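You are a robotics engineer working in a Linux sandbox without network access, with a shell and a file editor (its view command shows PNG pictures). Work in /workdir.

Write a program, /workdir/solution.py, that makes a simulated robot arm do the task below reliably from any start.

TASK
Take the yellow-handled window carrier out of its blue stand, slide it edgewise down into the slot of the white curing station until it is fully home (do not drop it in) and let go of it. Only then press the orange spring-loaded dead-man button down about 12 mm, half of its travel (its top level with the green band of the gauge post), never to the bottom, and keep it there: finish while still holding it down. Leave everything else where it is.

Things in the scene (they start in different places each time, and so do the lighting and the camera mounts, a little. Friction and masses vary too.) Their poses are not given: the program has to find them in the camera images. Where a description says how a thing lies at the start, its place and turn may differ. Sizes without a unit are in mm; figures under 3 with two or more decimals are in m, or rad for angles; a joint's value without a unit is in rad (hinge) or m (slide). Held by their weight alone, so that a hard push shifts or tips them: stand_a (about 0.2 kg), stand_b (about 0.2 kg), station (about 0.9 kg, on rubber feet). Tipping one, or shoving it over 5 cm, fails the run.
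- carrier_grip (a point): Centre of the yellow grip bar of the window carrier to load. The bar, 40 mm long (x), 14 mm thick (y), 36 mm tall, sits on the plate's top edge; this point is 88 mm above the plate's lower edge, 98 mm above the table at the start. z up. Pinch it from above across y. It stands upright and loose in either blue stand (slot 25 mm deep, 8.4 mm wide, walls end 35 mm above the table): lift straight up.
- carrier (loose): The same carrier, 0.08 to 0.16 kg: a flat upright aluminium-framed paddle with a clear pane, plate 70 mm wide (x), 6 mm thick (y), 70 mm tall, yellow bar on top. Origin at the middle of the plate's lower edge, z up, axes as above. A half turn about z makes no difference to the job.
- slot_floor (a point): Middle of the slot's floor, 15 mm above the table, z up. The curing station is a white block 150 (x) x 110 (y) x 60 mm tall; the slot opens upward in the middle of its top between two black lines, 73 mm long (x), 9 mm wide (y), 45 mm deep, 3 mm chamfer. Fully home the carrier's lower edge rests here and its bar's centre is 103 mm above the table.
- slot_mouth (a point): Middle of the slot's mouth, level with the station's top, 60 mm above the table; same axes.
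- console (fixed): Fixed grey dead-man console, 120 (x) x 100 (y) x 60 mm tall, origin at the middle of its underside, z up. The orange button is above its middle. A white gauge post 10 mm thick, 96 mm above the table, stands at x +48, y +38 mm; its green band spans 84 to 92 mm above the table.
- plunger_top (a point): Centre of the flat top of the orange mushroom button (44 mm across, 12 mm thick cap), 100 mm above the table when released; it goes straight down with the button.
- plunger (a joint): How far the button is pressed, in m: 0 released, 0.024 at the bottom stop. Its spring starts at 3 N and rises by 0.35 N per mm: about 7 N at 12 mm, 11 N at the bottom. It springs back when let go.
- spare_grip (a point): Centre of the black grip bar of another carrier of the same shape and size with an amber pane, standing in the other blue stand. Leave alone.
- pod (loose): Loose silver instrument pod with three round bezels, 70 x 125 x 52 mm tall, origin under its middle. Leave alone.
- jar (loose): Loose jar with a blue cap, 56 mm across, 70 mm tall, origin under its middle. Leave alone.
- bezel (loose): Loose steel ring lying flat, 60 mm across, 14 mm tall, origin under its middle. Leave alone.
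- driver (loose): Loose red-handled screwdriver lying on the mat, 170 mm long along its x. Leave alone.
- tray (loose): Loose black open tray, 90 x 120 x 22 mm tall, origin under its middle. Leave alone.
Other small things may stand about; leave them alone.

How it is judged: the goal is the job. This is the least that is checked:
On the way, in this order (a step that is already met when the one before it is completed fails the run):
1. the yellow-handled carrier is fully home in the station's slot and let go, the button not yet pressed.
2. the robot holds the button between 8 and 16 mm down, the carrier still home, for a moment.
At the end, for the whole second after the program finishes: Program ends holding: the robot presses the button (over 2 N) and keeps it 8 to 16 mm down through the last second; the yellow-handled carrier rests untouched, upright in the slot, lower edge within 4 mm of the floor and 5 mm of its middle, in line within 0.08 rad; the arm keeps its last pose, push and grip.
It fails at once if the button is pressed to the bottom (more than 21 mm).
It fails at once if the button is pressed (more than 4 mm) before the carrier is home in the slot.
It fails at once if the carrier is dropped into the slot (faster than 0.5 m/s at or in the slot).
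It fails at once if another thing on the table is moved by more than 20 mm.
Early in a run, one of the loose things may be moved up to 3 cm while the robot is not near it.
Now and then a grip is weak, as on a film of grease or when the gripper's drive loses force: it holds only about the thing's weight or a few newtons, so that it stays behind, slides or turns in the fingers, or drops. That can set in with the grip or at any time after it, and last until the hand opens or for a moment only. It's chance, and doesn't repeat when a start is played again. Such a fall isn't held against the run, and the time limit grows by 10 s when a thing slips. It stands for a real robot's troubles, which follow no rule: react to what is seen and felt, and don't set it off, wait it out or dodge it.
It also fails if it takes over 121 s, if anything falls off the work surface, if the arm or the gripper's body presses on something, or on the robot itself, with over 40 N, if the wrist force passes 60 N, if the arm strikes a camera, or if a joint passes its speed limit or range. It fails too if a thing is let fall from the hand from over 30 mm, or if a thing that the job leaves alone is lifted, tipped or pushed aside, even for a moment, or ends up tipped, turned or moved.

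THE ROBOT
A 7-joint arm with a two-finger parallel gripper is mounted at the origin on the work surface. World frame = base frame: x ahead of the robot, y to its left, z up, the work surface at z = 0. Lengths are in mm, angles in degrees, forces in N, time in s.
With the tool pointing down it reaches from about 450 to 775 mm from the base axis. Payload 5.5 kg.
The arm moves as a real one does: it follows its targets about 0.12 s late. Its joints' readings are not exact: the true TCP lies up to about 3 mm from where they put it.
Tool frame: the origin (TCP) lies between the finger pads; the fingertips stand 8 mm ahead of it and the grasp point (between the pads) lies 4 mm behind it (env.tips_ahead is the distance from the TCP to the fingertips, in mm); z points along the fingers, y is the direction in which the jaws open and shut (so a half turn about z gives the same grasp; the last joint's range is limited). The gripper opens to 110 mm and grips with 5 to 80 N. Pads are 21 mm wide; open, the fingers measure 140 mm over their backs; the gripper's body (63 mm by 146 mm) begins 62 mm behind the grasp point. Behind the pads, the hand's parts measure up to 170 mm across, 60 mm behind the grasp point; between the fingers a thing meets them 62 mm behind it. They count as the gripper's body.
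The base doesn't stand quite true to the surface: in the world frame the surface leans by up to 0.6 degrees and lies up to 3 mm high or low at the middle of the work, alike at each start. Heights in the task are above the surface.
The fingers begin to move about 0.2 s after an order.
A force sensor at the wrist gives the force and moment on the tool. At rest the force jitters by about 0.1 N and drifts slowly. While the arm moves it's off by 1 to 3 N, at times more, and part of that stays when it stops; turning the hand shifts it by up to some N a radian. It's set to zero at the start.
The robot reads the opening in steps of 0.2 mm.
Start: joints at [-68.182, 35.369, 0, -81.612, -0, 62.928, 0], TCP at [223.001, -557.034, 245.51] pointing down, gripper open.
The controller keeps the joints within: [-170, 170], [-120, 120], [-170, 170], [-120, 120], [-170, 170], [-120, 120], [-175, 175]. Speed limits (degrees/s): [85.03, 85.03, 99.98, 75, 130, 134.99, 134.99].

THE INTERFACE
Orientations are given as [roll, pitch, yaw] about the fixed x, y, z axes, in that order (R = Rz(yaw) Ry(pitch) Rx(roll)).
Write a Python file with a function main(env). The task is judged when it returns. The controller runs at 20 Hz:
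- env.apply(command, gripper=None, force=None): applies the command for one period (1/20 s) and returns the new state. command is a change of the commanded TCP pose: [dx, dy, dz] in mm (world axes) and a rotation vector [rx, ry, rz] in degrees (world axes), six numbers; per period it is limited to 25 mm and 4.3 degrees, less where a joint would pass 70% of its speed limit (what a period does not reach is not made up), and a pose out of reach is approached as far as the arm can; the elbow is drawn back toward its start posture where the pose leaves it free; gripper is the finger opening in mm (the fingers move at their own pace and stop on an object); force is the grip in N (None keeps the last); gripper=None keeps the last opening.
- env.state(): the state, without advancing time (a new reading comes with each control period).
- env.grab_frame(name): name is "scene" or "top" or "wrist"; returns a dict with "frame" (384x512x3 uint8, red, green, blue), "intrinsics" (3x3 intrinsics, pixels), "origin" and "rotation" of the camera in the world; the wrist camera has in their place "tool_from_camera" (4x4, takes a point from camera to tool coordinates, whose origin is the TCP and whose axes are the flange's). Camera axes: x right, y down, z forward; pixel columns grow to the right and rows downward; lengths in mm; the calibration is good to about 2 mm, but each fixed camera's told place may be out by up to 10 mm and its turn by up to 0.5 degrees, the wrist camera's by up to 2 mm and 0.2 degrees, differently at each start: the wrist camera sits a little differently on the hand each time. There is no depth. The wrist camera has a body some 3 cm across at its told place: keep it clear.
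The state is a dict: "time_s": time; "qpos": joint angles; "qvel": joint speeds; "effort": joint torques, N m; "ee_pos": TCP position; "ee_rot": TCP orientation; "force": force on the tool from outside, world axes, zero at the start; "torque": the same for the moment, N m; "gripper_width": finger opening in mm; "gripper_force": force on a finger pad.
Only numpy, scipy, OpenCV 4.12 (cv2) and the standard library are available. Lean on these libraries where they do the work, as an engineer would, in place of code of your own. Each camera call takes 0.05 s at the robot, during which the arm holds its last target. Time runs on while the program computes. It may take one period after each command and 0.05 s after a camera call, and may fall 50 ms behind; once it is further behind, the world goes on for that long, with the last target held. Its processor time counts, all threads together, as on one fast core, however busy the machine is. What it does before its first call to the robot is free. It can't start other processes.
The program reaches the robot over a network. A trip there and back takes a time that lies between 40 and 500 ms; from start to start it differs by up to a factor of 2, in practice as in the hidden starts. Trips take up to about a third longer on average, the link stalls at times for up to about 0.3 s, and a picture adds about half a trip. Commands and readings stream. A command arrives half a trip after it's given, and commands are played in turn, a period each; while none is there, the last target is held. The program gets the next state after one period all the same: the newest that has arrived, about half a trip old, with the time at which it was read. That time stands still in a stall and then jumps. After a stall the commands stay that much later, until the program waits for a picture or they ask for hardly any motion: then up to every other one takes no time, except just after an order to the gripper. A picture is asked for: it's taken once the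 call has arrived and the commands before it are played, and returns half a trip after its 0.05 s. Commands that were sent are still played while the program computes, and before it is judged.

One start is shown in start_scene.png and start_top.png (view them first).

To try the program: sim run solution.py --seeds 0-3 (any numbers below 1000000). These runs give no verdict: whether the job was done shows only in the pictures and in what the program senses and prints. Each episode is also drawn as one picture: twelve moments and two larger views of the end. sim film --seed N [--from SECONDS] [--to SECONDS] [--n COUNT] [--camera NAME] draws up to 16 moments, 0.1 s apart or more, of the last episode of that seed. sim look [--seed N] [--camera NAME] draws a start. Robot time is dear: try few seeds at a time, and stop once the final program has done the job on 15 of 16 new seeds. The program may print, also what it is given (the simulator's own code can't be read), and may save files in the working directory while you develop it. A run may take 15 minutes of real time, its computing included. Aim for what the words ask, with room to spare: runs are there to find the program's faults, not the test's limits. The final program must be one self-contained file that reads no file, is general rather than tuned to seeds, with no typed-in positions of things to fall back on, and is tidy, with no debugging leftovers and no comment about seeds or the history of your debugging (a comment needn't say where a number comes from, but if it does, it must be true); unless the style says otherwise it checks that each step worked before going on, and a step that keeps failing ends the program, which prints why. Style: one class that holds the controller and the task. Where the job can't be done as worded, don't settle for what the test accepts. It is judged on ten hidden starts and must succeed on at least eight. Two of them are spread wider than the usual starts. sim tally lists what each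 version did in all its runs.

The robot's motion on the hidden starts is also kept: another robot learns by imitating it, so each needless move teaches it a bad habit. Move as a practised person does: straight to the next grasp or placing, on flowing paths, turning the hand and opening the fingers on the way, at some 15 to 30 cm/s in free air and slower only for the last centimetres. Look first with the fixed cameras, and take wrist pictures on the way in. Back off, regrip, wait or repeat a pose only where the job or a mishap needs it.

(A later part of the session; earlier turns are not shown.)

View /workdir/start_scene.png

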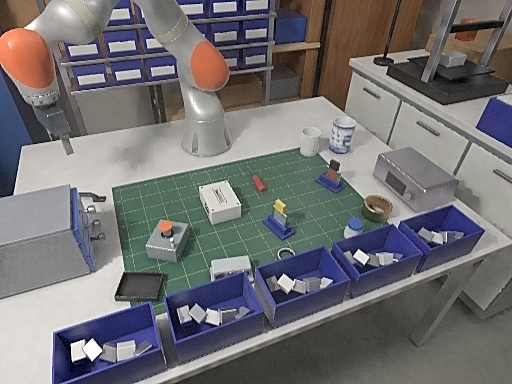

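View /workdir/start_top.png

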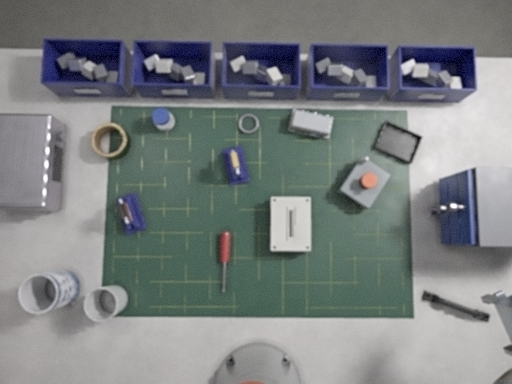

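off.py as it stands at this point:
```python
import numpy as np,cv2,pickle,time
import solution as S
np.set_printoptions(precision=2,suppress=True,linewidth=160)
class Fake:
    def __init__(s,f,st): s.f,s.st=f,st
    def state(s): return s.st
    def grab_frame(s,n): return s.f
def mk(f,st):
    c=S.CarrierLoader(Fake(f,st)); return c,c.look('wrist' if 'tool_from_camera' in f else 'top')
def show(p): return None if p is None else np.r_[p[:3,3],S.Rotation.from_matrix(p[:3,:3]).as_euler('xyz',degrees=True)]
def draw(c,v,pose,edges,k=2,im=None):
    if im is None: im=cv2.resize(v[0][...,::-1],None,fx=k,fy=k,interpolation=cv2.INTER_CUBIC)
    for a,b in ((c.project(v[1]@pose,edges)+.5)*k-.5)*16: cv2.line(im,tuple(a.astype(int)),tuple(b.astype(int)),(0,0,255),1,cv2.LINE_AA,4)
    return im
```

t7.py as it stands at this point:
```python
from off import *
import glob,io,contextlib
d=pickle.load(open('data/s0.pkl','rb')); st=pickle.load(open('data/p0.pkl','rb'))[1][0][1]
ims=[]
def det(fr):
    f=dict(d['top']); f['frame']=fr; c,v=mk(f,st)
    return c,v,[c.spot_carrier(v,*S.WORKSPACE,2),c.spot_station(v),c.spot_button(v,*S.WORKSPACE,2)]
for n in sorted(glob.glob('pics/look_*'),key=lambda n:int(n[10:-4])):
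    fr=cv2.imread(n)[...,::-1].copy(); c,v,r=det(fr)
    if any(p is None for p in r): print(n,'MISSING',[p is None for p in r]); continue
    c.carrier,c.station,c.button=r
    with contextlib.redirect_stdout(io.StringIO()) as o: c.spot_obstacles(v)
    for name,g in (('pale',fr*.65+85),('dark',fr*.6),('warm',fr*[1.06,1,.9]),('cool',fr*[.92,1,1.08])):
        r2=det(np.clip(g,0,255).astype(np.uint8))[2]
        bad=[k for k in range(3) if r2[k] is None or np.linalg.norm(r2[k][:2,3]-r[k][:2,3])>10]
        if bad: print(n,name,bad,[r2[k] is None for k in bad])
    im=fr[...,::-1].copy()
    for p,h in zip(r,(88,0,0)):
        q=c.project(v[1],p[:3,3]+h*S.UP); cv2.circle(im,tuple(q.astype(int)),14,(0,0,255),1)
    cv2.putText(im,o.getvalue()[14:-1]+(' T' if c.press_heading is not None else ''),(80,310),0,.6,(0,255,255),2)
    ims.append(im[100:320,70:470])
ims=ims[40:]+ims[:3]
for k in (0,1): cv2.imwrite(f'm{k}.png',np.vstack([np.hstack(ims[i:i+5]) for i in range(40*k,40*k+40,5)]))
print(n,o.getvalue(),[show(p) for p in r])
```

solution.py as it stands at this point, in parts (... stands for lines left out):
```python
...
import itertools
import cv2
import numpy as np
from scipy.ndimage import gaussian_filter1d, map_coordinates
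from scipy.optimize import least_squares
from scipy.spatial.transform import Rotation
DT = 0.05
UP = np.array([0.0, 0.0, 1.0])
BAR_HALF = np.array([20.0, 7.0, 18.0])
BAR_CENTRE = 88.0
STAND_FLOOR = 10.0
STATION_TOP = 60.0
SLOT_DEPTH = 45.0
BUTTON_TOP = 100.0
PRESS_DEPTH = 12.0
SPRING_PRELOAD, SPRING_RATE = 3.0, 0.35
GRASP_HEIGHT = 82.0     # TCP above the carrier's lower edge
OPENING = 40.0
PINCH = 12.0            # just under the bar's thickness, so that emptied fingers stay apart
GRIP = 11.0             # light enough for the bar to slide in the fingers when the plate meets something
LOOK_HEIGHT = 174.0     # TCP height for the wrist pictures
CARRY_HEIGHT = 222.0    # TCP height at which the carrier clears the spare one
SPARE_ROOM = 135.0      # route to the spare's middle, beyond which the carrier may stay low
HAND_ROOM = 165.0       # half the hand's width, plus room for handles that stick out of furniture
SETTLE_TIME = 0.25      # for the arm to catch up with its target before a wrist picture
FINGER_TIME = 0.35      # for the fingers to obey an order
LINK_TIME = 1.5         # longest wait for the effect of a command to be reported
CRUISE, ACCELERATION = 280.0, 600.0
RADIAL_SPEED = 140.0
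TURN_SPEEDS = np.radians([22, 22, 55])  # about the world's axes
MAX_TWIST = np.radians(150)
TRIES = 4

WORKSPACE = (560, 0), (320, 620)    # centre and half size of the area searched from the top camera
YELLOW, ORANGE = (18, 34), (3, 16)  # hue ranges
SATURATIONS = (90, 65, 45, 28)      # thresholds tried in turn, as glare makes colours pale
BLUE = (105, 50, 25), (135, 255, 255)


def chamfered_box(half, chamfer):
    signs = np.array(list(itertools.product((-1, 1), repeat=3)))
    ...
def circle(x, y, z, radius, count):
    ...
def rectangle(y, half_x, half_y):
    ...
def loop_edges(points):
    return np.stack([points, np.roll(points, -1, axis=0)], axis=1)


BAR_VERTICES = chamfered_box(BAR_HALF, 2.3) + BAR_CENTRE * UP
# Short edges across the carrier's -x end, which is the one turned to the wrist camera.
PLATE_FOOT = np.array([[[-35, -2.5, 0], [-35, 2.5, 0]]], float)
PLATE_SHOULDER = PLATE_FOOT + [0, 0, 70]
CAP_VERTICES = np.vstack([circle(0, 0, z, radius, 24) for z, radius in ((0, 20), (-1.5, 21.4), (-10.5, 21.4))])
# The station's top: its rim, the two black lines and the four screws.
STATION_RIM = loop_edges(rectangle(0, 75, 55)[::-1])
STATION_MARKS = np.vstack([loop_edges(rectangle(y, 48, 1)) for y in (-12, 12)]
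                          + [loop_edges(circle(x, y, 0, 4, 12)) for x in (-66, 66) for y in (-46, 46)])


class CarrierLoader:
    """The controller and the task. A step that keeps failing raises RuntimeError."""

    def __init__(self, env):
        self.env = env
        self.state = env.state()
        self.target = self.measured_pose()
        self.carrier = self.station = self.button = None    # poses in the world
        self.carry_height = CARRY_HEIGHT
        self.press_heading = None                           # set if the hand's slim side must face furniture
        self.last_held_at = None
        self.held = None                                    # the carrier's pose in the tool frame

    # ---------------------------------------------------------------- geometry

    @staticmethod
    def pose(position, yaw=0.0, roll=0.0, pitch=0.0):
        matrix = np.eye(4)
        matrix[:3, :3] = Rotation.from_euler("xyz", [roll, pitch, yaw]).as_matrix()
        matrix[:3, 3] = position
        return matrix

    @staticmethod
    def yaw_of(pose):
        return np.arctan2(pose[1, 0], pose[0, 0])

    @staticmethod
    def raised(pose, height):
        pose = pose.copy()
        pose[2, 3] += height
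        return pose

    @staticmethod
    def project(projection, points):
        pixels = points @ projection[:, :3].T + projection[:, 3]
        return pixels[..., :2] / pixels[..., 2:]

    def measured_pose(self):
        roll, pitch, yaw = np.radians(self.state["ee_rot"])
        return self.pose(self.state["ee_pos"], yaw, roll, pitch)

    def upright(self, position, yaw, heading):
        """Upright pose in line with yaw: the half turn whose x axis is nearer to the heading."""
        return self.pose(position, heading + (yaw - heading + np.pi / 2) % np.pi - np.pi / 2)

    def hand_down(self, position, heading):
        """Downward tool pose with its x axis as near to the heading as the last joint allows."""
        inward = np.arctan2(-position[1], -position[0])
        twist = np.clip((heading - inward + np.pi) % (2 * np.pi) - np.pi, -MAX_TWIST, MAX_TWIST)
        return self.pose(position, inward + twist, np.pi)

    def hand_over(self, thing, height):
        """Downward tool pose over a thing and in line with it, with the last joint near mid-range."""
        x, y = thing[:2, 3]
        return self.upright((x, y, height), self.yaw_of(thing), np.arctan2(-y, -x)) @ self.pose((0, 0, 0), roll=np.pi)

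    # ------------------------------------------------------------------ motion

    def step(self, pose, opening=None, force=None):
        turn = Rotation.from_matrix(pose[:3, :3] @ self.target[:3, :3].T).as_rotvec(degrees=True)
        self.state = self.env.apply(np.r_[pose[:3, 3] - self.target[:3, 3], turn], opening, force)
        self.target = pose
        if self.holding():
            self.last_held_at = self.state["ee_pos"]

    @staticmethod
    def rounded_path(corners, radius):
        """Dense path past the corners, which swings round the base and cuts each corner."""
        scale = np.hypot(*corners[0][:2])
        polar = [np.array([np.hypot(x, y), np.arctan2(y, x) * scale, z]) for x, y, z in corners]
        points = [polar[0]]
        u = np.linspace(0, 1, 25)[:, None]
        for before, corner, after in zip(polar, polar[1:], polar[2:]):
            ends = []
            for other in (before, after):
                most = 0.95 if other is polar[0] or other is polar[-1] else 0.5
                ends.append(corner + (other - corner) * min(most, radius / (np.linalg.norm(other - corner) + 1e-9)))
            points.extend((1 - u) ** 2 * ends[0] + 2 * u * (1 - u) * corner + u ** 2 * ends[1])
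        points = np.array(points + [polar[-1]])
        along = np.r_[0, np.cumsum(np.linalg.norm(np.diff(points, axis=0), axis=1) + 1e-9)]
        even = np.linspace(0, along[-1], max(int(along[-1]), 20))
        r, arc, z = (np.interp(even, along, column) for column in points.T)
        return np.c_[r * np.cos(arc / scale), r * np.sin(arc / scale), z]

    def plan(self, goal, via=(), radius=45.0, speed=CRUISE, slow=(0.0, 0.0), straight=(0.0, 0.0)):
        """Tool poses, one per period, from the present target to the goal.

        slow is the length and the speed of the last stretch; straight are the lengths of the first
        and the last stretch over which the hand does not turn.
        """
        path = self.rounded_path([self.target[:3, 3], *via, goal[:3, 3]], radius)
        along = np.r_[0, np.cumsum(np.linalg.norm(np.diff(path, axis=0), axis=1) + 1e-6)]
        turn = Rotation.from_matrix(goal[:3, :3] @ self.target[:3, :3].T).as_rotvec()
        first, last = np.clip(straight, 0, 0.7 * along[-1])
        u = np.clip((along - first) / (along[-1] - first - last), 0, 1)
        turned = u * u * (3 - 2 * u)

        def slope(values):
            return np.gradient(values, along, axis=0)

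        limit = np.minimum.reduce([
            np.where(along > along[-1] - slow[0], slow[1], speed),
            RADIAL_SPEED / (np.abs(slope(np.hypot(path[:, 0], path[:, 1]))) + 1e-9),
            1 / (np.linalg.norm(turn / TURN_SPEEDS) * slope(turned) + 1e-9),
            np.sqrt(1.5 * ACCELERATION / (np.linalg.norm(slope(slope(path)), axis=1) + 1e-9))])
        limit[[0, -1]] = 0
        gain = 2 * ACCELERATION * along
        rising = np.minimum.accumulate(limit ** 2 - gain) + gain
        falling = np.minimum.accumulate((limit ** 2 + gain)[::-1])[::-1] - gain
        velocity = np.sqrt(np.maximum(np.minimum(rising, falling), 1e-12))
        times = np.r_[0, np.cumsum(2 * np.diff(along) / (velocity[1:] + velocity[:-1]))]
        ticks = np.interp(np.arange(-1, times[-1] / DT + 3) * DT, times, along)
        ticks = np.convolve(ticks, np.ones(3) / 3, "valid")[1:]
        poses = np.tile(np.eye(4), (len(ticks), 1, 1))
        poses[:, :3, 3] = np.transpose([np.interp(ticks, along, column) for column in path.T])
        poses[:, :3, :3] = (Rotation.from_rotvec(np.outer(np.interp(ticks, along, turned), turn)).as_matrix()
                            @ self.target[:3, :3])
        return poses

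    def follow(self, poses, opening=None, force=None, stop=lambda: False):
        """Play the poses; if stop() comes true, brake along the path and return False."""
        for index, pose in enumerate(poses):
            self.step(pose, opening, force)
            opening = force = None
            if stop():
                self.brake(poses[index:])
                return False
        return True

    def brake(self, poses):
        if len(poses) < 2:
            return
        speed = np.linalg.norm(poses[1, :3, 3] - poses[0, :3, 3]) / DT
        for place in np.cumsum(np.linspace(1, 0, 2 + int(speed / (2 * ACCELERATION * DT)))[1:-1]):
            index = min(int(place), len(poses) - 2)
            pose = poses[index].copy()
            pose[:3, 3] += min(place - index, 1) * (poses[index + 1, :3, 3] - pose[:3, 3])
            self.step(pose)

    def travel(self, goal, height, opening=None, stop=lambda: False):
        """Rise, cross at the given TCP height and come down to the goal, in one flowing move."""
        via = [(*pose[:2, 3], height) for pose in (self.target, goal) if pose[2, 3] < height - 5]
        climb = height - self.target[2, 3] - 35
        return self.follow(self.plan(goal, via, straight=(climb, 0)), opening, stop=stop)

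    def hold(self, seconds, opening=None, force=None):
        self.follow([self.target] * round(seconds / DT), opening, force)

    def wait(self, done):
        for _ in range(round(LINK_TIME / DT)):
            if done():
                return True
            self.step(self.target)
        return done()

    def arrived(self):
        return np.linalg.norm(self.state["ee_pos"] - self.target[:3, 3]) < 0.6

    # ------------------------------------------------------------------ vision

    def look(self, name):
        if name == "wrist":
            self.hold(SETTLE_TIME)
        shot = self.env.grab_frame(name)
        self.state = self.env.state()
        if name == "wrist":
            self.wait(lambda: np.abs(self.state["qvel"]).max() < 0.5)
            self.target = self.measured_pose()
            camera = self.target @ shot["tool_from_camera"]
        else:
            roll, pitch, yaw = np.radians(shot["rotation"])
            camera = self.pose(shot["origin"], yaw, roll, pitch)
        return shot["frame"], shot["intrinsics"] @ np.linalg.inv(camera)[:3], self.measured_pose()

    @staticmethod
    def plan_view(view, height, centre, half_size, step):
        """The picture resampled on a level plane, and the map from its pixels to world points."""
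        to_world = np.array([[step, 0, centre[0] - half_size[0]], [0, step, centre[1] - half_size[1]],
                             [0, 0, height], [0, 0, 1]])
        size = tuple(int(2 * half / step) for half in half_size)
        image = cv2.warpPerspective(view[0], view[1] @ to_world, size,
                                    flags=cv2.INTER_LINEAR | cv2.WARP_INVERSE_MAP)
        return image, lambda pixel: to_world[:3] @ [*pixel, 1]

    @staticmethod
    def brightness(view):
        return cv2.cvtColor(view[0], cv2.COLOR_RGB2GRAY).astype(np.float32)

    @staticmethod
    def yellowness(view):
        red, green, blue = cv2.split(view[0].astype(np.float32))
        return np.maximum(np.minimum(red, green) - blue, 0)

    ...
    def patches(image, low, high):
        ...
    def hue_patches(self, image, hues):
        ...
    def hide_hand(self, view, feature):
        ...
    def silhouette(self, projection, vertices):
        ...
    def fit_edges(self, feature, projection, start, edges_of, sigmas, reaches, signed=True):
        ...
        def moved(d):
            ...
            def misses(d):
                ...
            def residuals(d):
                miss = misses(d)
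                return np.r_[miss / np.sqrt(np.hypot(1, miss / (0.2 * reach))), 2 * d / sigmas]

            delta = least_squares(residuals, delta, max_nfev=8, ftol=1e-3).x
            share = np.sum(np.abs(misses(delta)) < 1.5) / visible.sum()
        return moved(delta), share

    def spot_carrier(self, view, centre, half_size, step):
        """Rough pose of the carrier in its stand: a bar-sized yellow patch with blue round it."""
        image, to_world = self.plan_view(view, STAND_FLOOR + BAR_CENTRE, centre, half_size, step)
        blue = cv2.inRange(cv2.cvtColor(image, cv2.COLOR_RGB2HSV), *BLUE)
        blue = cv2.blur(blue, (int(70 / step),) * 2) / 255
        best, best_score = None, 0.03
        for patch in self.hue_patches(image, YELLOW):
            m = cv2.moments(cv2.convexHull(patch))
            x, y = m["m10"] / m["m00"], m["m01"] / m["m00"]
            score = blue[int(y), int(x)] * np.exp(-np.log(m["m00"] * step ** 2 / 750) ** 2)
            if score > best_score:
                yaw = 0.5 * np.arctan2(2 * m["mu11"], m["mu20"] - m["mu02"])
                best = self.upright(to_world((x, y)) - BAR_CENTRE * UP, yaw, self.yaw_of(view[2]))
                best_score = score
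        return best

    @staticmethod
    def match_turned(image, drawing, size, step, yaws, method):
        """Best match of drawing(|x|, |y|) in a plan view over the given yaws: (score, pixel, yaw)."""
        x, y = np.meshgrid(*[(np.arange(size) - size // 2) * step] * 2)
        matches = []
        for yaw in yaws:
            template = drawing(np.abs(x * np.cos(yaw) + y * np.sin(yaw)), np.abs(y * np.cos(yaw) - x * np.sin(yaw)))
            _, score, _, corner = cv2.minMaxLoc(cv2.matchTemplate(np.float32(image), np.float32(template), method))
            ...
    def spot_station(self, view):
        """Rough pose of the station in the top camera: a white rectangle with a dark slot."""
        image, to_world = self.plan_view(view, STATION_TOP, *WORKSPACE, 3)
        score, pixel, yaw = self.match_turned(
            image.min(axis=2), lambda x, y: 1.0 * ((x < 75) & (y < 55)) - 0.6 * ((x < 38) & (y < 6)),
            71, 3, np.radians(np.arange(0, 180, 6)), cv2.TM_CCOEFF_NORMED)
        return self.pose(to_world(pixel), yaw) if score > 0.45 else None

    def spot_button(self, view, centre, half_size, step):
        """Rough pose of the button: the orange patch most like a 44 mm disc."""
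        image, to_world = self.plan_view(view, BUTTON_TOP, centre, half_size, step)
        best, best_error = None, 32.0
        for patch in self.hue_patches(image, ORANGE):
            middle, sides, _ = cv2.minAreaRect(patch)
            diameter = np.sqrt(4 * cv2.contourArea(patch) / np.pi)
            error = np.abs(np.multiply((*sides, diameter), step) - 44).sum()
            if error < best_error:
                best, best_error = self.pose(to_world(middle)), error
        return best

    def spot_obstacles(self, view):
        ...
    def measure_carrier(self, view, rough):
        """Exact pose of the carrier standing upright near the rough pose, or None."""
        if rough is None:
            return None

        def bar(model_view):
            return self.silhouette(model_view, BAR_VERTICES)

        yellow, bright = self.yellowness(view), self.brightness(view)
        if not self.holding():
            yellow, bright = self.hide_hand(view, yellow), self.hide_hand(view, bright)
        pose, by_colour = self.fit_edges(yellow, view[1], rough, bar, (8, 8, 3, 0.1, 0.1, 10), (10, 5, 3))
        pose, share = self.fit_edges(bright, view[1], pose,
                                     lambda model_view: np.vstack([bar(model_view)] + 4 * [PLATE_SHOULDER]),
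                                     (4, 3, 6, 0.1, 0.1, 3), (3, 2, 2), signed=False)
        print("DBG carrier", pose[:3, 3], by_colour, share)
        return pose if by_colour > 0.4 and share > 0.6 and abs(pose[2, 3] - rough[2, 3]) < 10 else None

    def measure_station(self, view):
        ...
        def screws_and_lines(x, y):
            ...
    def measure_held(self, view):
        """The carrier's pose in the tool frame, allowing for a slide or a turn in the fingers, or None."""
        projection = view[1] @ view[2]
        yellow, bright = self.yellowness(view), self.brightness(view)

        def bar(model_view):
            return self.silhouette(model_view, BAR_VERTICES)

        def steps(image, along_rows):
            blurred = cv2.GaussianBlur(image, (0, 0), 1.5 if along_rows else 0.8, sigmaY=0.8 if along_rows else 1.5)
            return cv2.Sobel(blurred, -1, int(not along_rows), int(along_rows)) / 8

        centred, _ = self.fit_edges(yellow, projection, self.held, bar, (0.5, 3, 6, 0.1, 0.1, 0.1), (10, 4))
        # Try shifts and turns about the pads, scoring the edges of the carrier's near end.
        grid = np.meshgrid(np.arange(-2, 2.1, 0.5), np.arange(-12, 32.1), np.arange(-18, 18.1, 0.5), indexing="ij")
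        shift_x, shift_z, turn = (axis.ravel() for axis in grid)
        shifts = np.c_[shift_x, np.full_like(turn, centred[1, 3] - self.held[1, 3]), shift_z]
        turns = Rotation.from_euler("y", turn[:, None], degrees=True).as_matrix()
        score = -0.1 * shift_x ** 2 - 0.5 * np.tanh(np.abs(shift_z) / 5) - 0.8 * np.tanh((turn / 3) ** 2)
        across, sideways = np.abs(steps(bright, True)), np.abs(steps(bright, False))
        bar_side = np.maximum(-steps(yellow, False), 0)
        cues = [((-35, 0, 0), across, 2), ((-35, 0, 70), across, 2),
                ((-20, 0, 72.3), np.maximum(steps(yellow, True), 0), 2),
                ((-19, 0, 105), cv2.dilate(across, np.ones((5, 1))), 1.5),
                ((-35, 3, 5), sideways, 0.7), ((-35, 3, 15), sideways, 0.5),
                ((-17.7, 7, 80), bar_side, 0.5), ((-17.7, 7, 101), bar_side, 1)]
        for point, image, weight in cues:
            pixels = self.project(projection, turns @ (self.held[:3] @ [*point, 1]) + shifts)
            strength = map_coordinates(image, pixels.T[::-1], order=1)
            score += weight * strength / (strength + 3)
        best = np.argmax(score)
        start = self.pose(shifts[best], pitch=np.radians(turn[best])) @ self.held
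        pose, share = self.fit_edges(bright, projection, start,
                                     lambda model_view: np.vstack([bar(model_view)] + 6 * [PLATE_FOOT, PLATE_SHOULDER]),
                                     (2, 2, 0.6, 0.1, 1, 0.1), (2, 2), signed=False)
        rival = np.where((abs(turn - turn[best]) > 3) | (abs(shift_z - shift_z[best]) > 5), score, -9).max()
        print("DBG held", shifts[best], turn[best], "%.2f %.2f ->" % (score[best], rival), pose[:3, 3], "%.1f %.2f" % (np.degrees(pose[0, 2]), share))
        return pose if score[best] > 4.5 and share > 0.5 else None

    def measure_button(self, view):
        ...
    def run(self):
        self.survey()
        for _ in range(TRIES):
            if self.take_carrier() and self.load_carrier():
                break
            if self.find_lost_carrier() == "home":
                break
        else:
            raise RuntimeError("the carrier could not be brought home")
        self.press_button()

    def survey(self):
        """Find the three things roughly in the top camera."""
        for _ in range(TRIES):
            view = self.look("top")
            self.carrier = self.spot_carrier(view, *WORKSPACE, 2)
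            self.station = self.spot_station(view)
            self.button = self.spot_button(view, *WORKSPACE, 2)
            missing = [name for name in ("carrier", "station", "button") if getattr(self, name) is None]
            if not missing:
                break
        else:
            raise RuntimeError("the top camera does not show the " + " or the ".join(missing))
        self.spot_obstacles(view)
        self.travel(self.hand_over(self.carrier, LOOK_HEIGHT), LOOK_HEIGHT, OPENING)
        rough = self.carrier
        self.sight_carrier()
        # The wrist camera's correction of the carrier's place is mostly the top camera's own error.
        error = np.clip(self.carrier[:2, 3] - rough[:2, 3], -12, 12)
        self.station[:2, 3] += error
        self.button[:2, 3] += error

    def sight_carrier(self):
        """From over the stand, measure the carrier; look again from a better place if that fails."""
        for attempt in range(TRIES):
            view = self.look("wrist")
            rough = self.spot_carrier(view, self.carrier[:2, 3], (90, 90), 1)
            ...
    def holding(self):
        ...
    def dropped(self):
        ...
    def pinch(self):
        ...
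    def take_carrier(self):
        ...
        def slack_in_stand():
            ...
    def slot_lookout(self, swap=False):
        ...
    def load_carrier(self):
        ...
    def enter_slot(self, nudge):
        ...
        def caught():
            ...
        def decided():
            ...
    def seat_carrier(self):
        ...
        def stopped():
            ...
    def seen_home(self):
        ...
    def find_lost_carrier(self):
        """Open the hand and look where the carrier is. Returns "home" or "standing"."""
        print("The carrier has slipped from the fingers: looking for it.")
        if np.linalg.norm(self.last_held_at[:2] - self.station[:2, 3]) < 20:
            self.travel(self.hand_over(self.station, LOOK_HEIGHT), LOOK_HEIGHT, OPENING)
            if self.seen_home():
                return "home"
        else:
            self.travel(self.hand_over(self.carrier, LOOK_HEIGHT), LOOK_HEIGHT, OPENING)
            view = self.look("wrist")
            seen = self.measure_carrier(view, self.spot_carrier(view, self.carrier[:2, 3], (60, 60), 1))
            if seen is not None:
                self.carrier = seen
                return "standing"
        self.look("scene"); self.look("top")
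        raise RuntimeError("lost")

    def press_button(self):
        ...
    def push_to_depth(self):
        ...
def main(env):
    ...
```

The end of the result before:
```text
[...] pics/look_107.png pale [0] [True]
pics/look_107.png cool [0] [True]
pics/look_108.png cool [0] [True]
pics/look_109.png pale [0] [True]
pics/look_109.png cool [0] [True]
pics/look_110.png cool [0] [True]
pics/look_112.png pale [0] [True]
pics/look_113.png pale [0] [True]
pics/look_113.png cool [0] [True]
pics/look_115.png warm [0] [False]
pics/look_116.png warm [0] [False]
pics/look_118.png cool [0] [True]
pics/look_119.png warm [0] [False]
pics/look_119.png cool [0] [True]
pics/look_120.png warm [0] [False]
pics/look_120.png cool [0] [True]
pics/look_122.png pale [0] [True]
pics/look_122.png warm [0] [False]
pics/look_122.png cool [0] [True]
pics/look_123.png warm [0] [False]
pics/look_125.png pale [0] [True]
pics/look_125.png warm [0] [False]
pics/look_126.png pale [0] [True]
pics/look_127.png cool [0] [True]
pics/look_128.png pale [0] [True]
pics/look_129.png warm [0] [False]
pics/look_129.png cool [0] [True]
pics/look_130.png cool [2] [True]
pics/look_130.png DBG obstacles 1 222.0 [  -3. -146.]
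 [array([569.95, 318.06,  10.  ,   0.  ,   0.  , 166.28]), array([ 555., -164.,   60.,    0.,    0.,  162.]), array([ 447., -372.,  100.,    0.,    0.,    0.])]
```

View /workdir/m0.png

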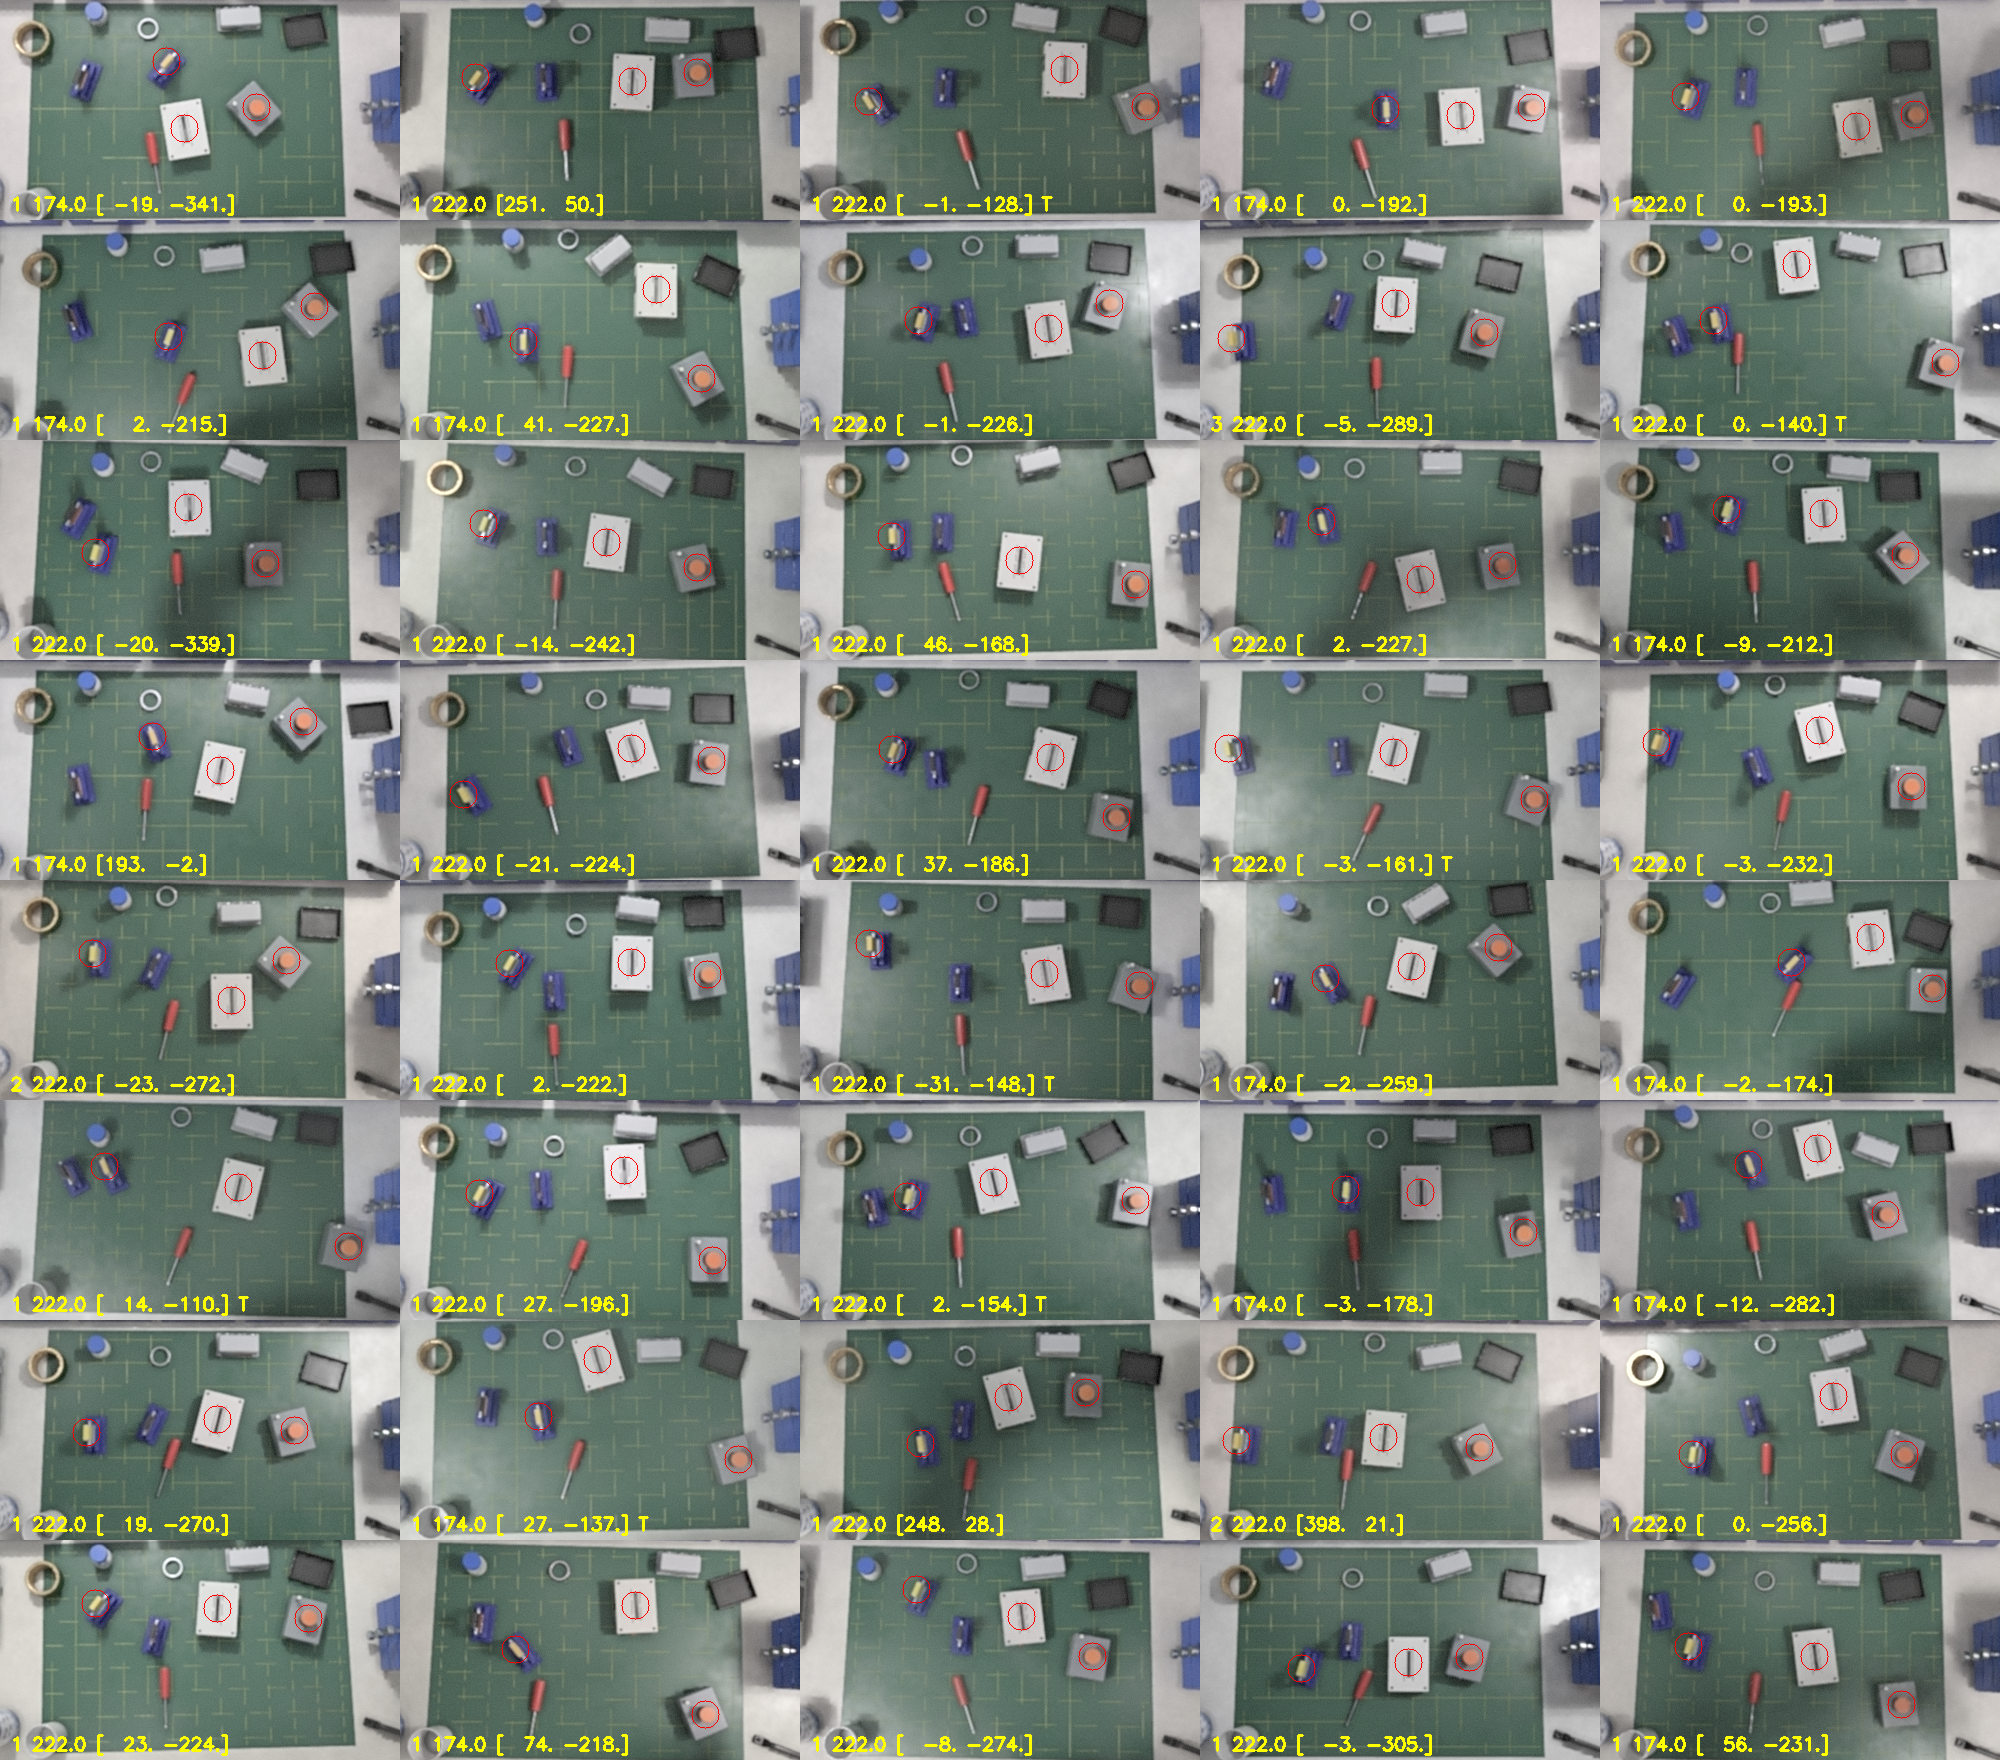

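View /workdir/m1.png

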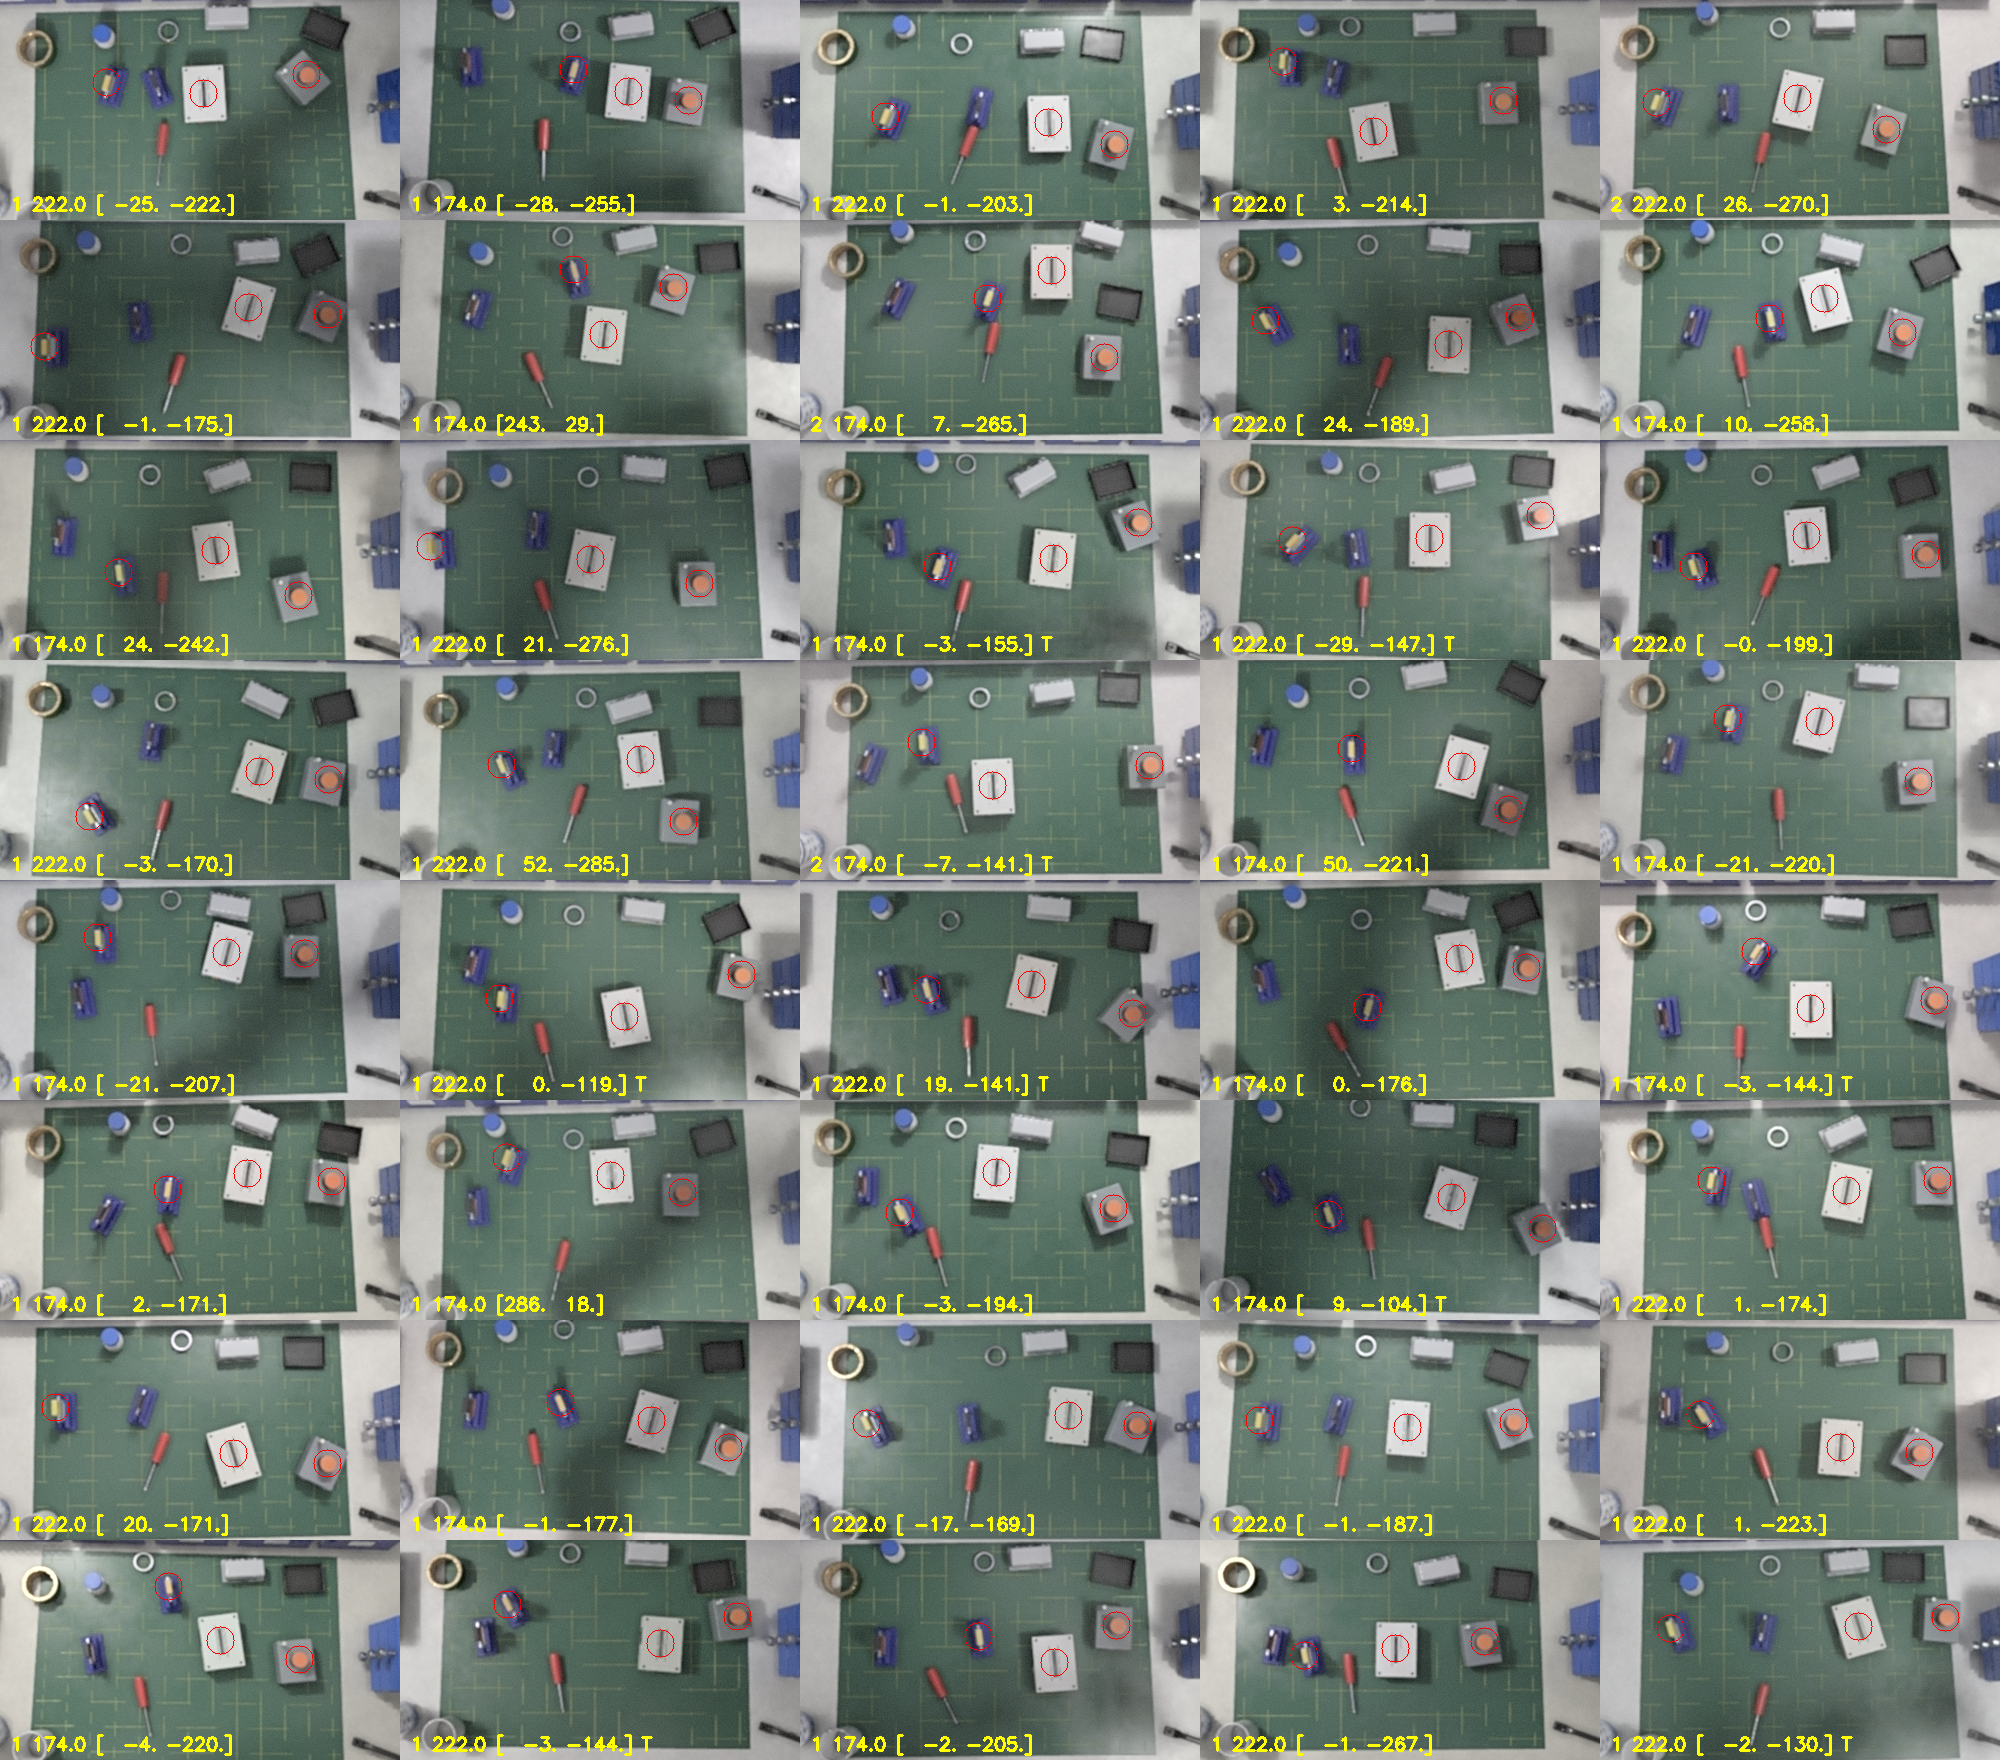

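```bash
cd /workdir; python3 - <<'E'
s=open('solution.py').read()
def between(a,b,new):
    global s
    i=s.index(a); j=s.index(b,i); s=s[:i]+new+s[j:]
between("    def spot_carrier","    @staticmethod\n    def match_turned",'''    def spot_carrier(self, view, centre, half_size, step):
        """Rough pose of the carrier in its stand: a bar-sized yellow patch with blue under it."""
        image, to_world = self.plan_view(view, STAND_FLOOR + BAR_CENTRE, centre, half_size, step)
        yellow = cv2.blur(self.yellowness(image), (int(12 / step),) * 2)
        low, _ = self.plan_view(view, 2 * STAND_FLOOR, centre, half_size, step)
        blue = cv2.blur(np.float32(low[..., 2] > low[..., :2].max(axis=2) + 12.0), (int(70 / step),) * 2)
        best, best_score = None, 1.0
        for patch in self.hue_patches(image, YELLOW):
            m = cv2.moments(cv2.convexHull(patch))
            x, y = m["m10"] / m["m00"], m["m01"] / m["m00"]
            spot = int(y), int(x)
            score = yellow[spot] * blue[spot] * np.exp(-0.7 * np.log(m["m00"] * step ** 2 / 750) ** 2)
            if score > best_score:
                yaw = 0.5 * np.arctan2(2 * m["mu11"], m["mu20"] - m["mu02"])
                best = self.upright(to_world((x, y)) - BAR_CENTRE * UP, yaw, self.yaw_of(view[2]))
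                best_score = score
        return best

''')
s=s.replace('''    def brightness(view):
        return cv2.cvtColor(view[0],''','''    def brightness(image):
        return cv2.cvtColor(image,''').replace('''    def yellowness(view):
        red, green, blue = cv2.split(view[0].''','''    def yellowness(image):
        red, green, blue = cv2.split(image.''').replace("self.yellowness(view), self.brightness(view)","self.yellowness(view[0]), self.brightness(view[0])")
s=s.replace("(18, 34), (3, 16)","(17, 37), (2, 16)")
between("    def survey(","        self.travel(self.hand_over(self.carrier, LOOK_HEIGHT), LOOK_HEIGHT, OPENING)",'''    def survey(self):
        """Find the three things roughly in the top camera, or failing that in the scene camera."""
        views = []
        for camera in ("top", "scene", "top", "scene"):
            views.append(self.look(camera))
            if self.carrier is None:
                self.carrier = self.spot_carrier(views[-1], *WORKSPACE, 2)
            if self.station is None:
                self.station = self.spot_station(views[-1])
            if self.button is None:
                self.button = self.spot_button(views[-1], *WORKSPACE, 2)
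            missing = [name for name in ("carrier", "station", "button") if getattr(self, name) is None]
            if not missing:
                break
        else:
            raise RuntimeError("the fixed cameras do not show the " + " or the ".join(missing))
        self.spot_obstacles(views[0])

    def approach_carrier(self):
        """Go over the stand, opening the fingers on the way, and measure the carrier."""
''')
s=s.replace("        self.survey()\n","        self.survey()\n        self.approach_carrier()\n")
s=s.replace("Rough pose of the station in the top camera:","Rough pose of the station:")
s=s.replace("best, best_error = None, 32.0","best, best_error = None, 36.0")
open('solution.py','w').write(s)
E
cp m0.png m0_old.png; python3 t7.py; python3 -c "
import cv2,numpy as np
a,b=cv2.imread('m0.png'),cv2.imread('m0_old.png'); print((a!=b).any(2).sum())"
mkdir -p tops; mv pics/look_* tops/; for s in $(seq 100 119); do sim look --seed $s --camera scene >/dev/null; done
cat > t11.py <<'E'
from off import *
import glob
d=pickle.load(open('data/s0.pkl','rb')); st=pickle.load(open('data/p0.pkl','rb'))[1][0][1]
ims=[]
for n in sorted(glob.glob('pics/look_*'),key=lambda n:int(n[10:-4])):
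    f=dict(d['scene']); f['frame']=cv2.imread(n)[...,::-1].copy(); c,v=mk(f,st)
    r=[c.spot_carrier(v,*S.WORKSPACE,2),c.spot_station(v),c.spot_button(v,*S.WORKSPACE,2)]
    im=f['frame'][...,::-1].copy()
    for p,h in zip(r,(88,0,0)):
        if p is not None: cv2.circle(im,tuple(c.project(v[1],p[:3,3]+h*S.UP).astype(int)),14,(0,0,255),1)
    ims.append(im[110:310,60:460])
cv2.imwrite('m.png',np.vstack([np.hstack(ims[i:i+4]) for i in range(0,20,4)]))
E
python3 t11.py
```

View /workdir/m.png

```text
pics/look_10.png cool [0] [True]
pics/look_12.png cool [0] [True]
pics/look_16.png cool [0] [True]
pics/look_31.png cool [0] [True]
pics/look_35.png cool [0] [True]
pics/look_40.png cool [0] [True]
pics/look_42.png cool [0] [True]
pics/look_47.png cool [0] [True]
pics/look_55.png cool [0] [True]
pics/look_56.png cool [0] [True]
pics/look_61.png warm [0] [False]
pics/look_61.png cool [0] [True]
pics/look_63.png cool [0] [True]
pics/look_64.png cool [0] [True]
pics/look_68.png warm [0] [False]
pics/look_68.png cool [0] [True]
pics/look_78.png cool [0] [True]
pics/look_87.png cool [0] [True]
pics/look_96.png cool [0] [True]
pics/look_97.png cool [0] [True]
pics/look_99.png cool [0] [True]
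pics/look_100.png cool [0] [True]
pics/look_107.png cool [0] [True]
pics/look_130.png cool [2] [True]
pics/look_130.png DBG obstacles 1 222.0 [  -3. -146.]
 [array([569.95, 318.06,  10.  ,   0.  ,   0.  , 166.28]), array([ 555., -164.,   60.,    0.,    0.,  162.]), array([ 447., -372.,  100.,    0.,    0.,    0.])]
680
```

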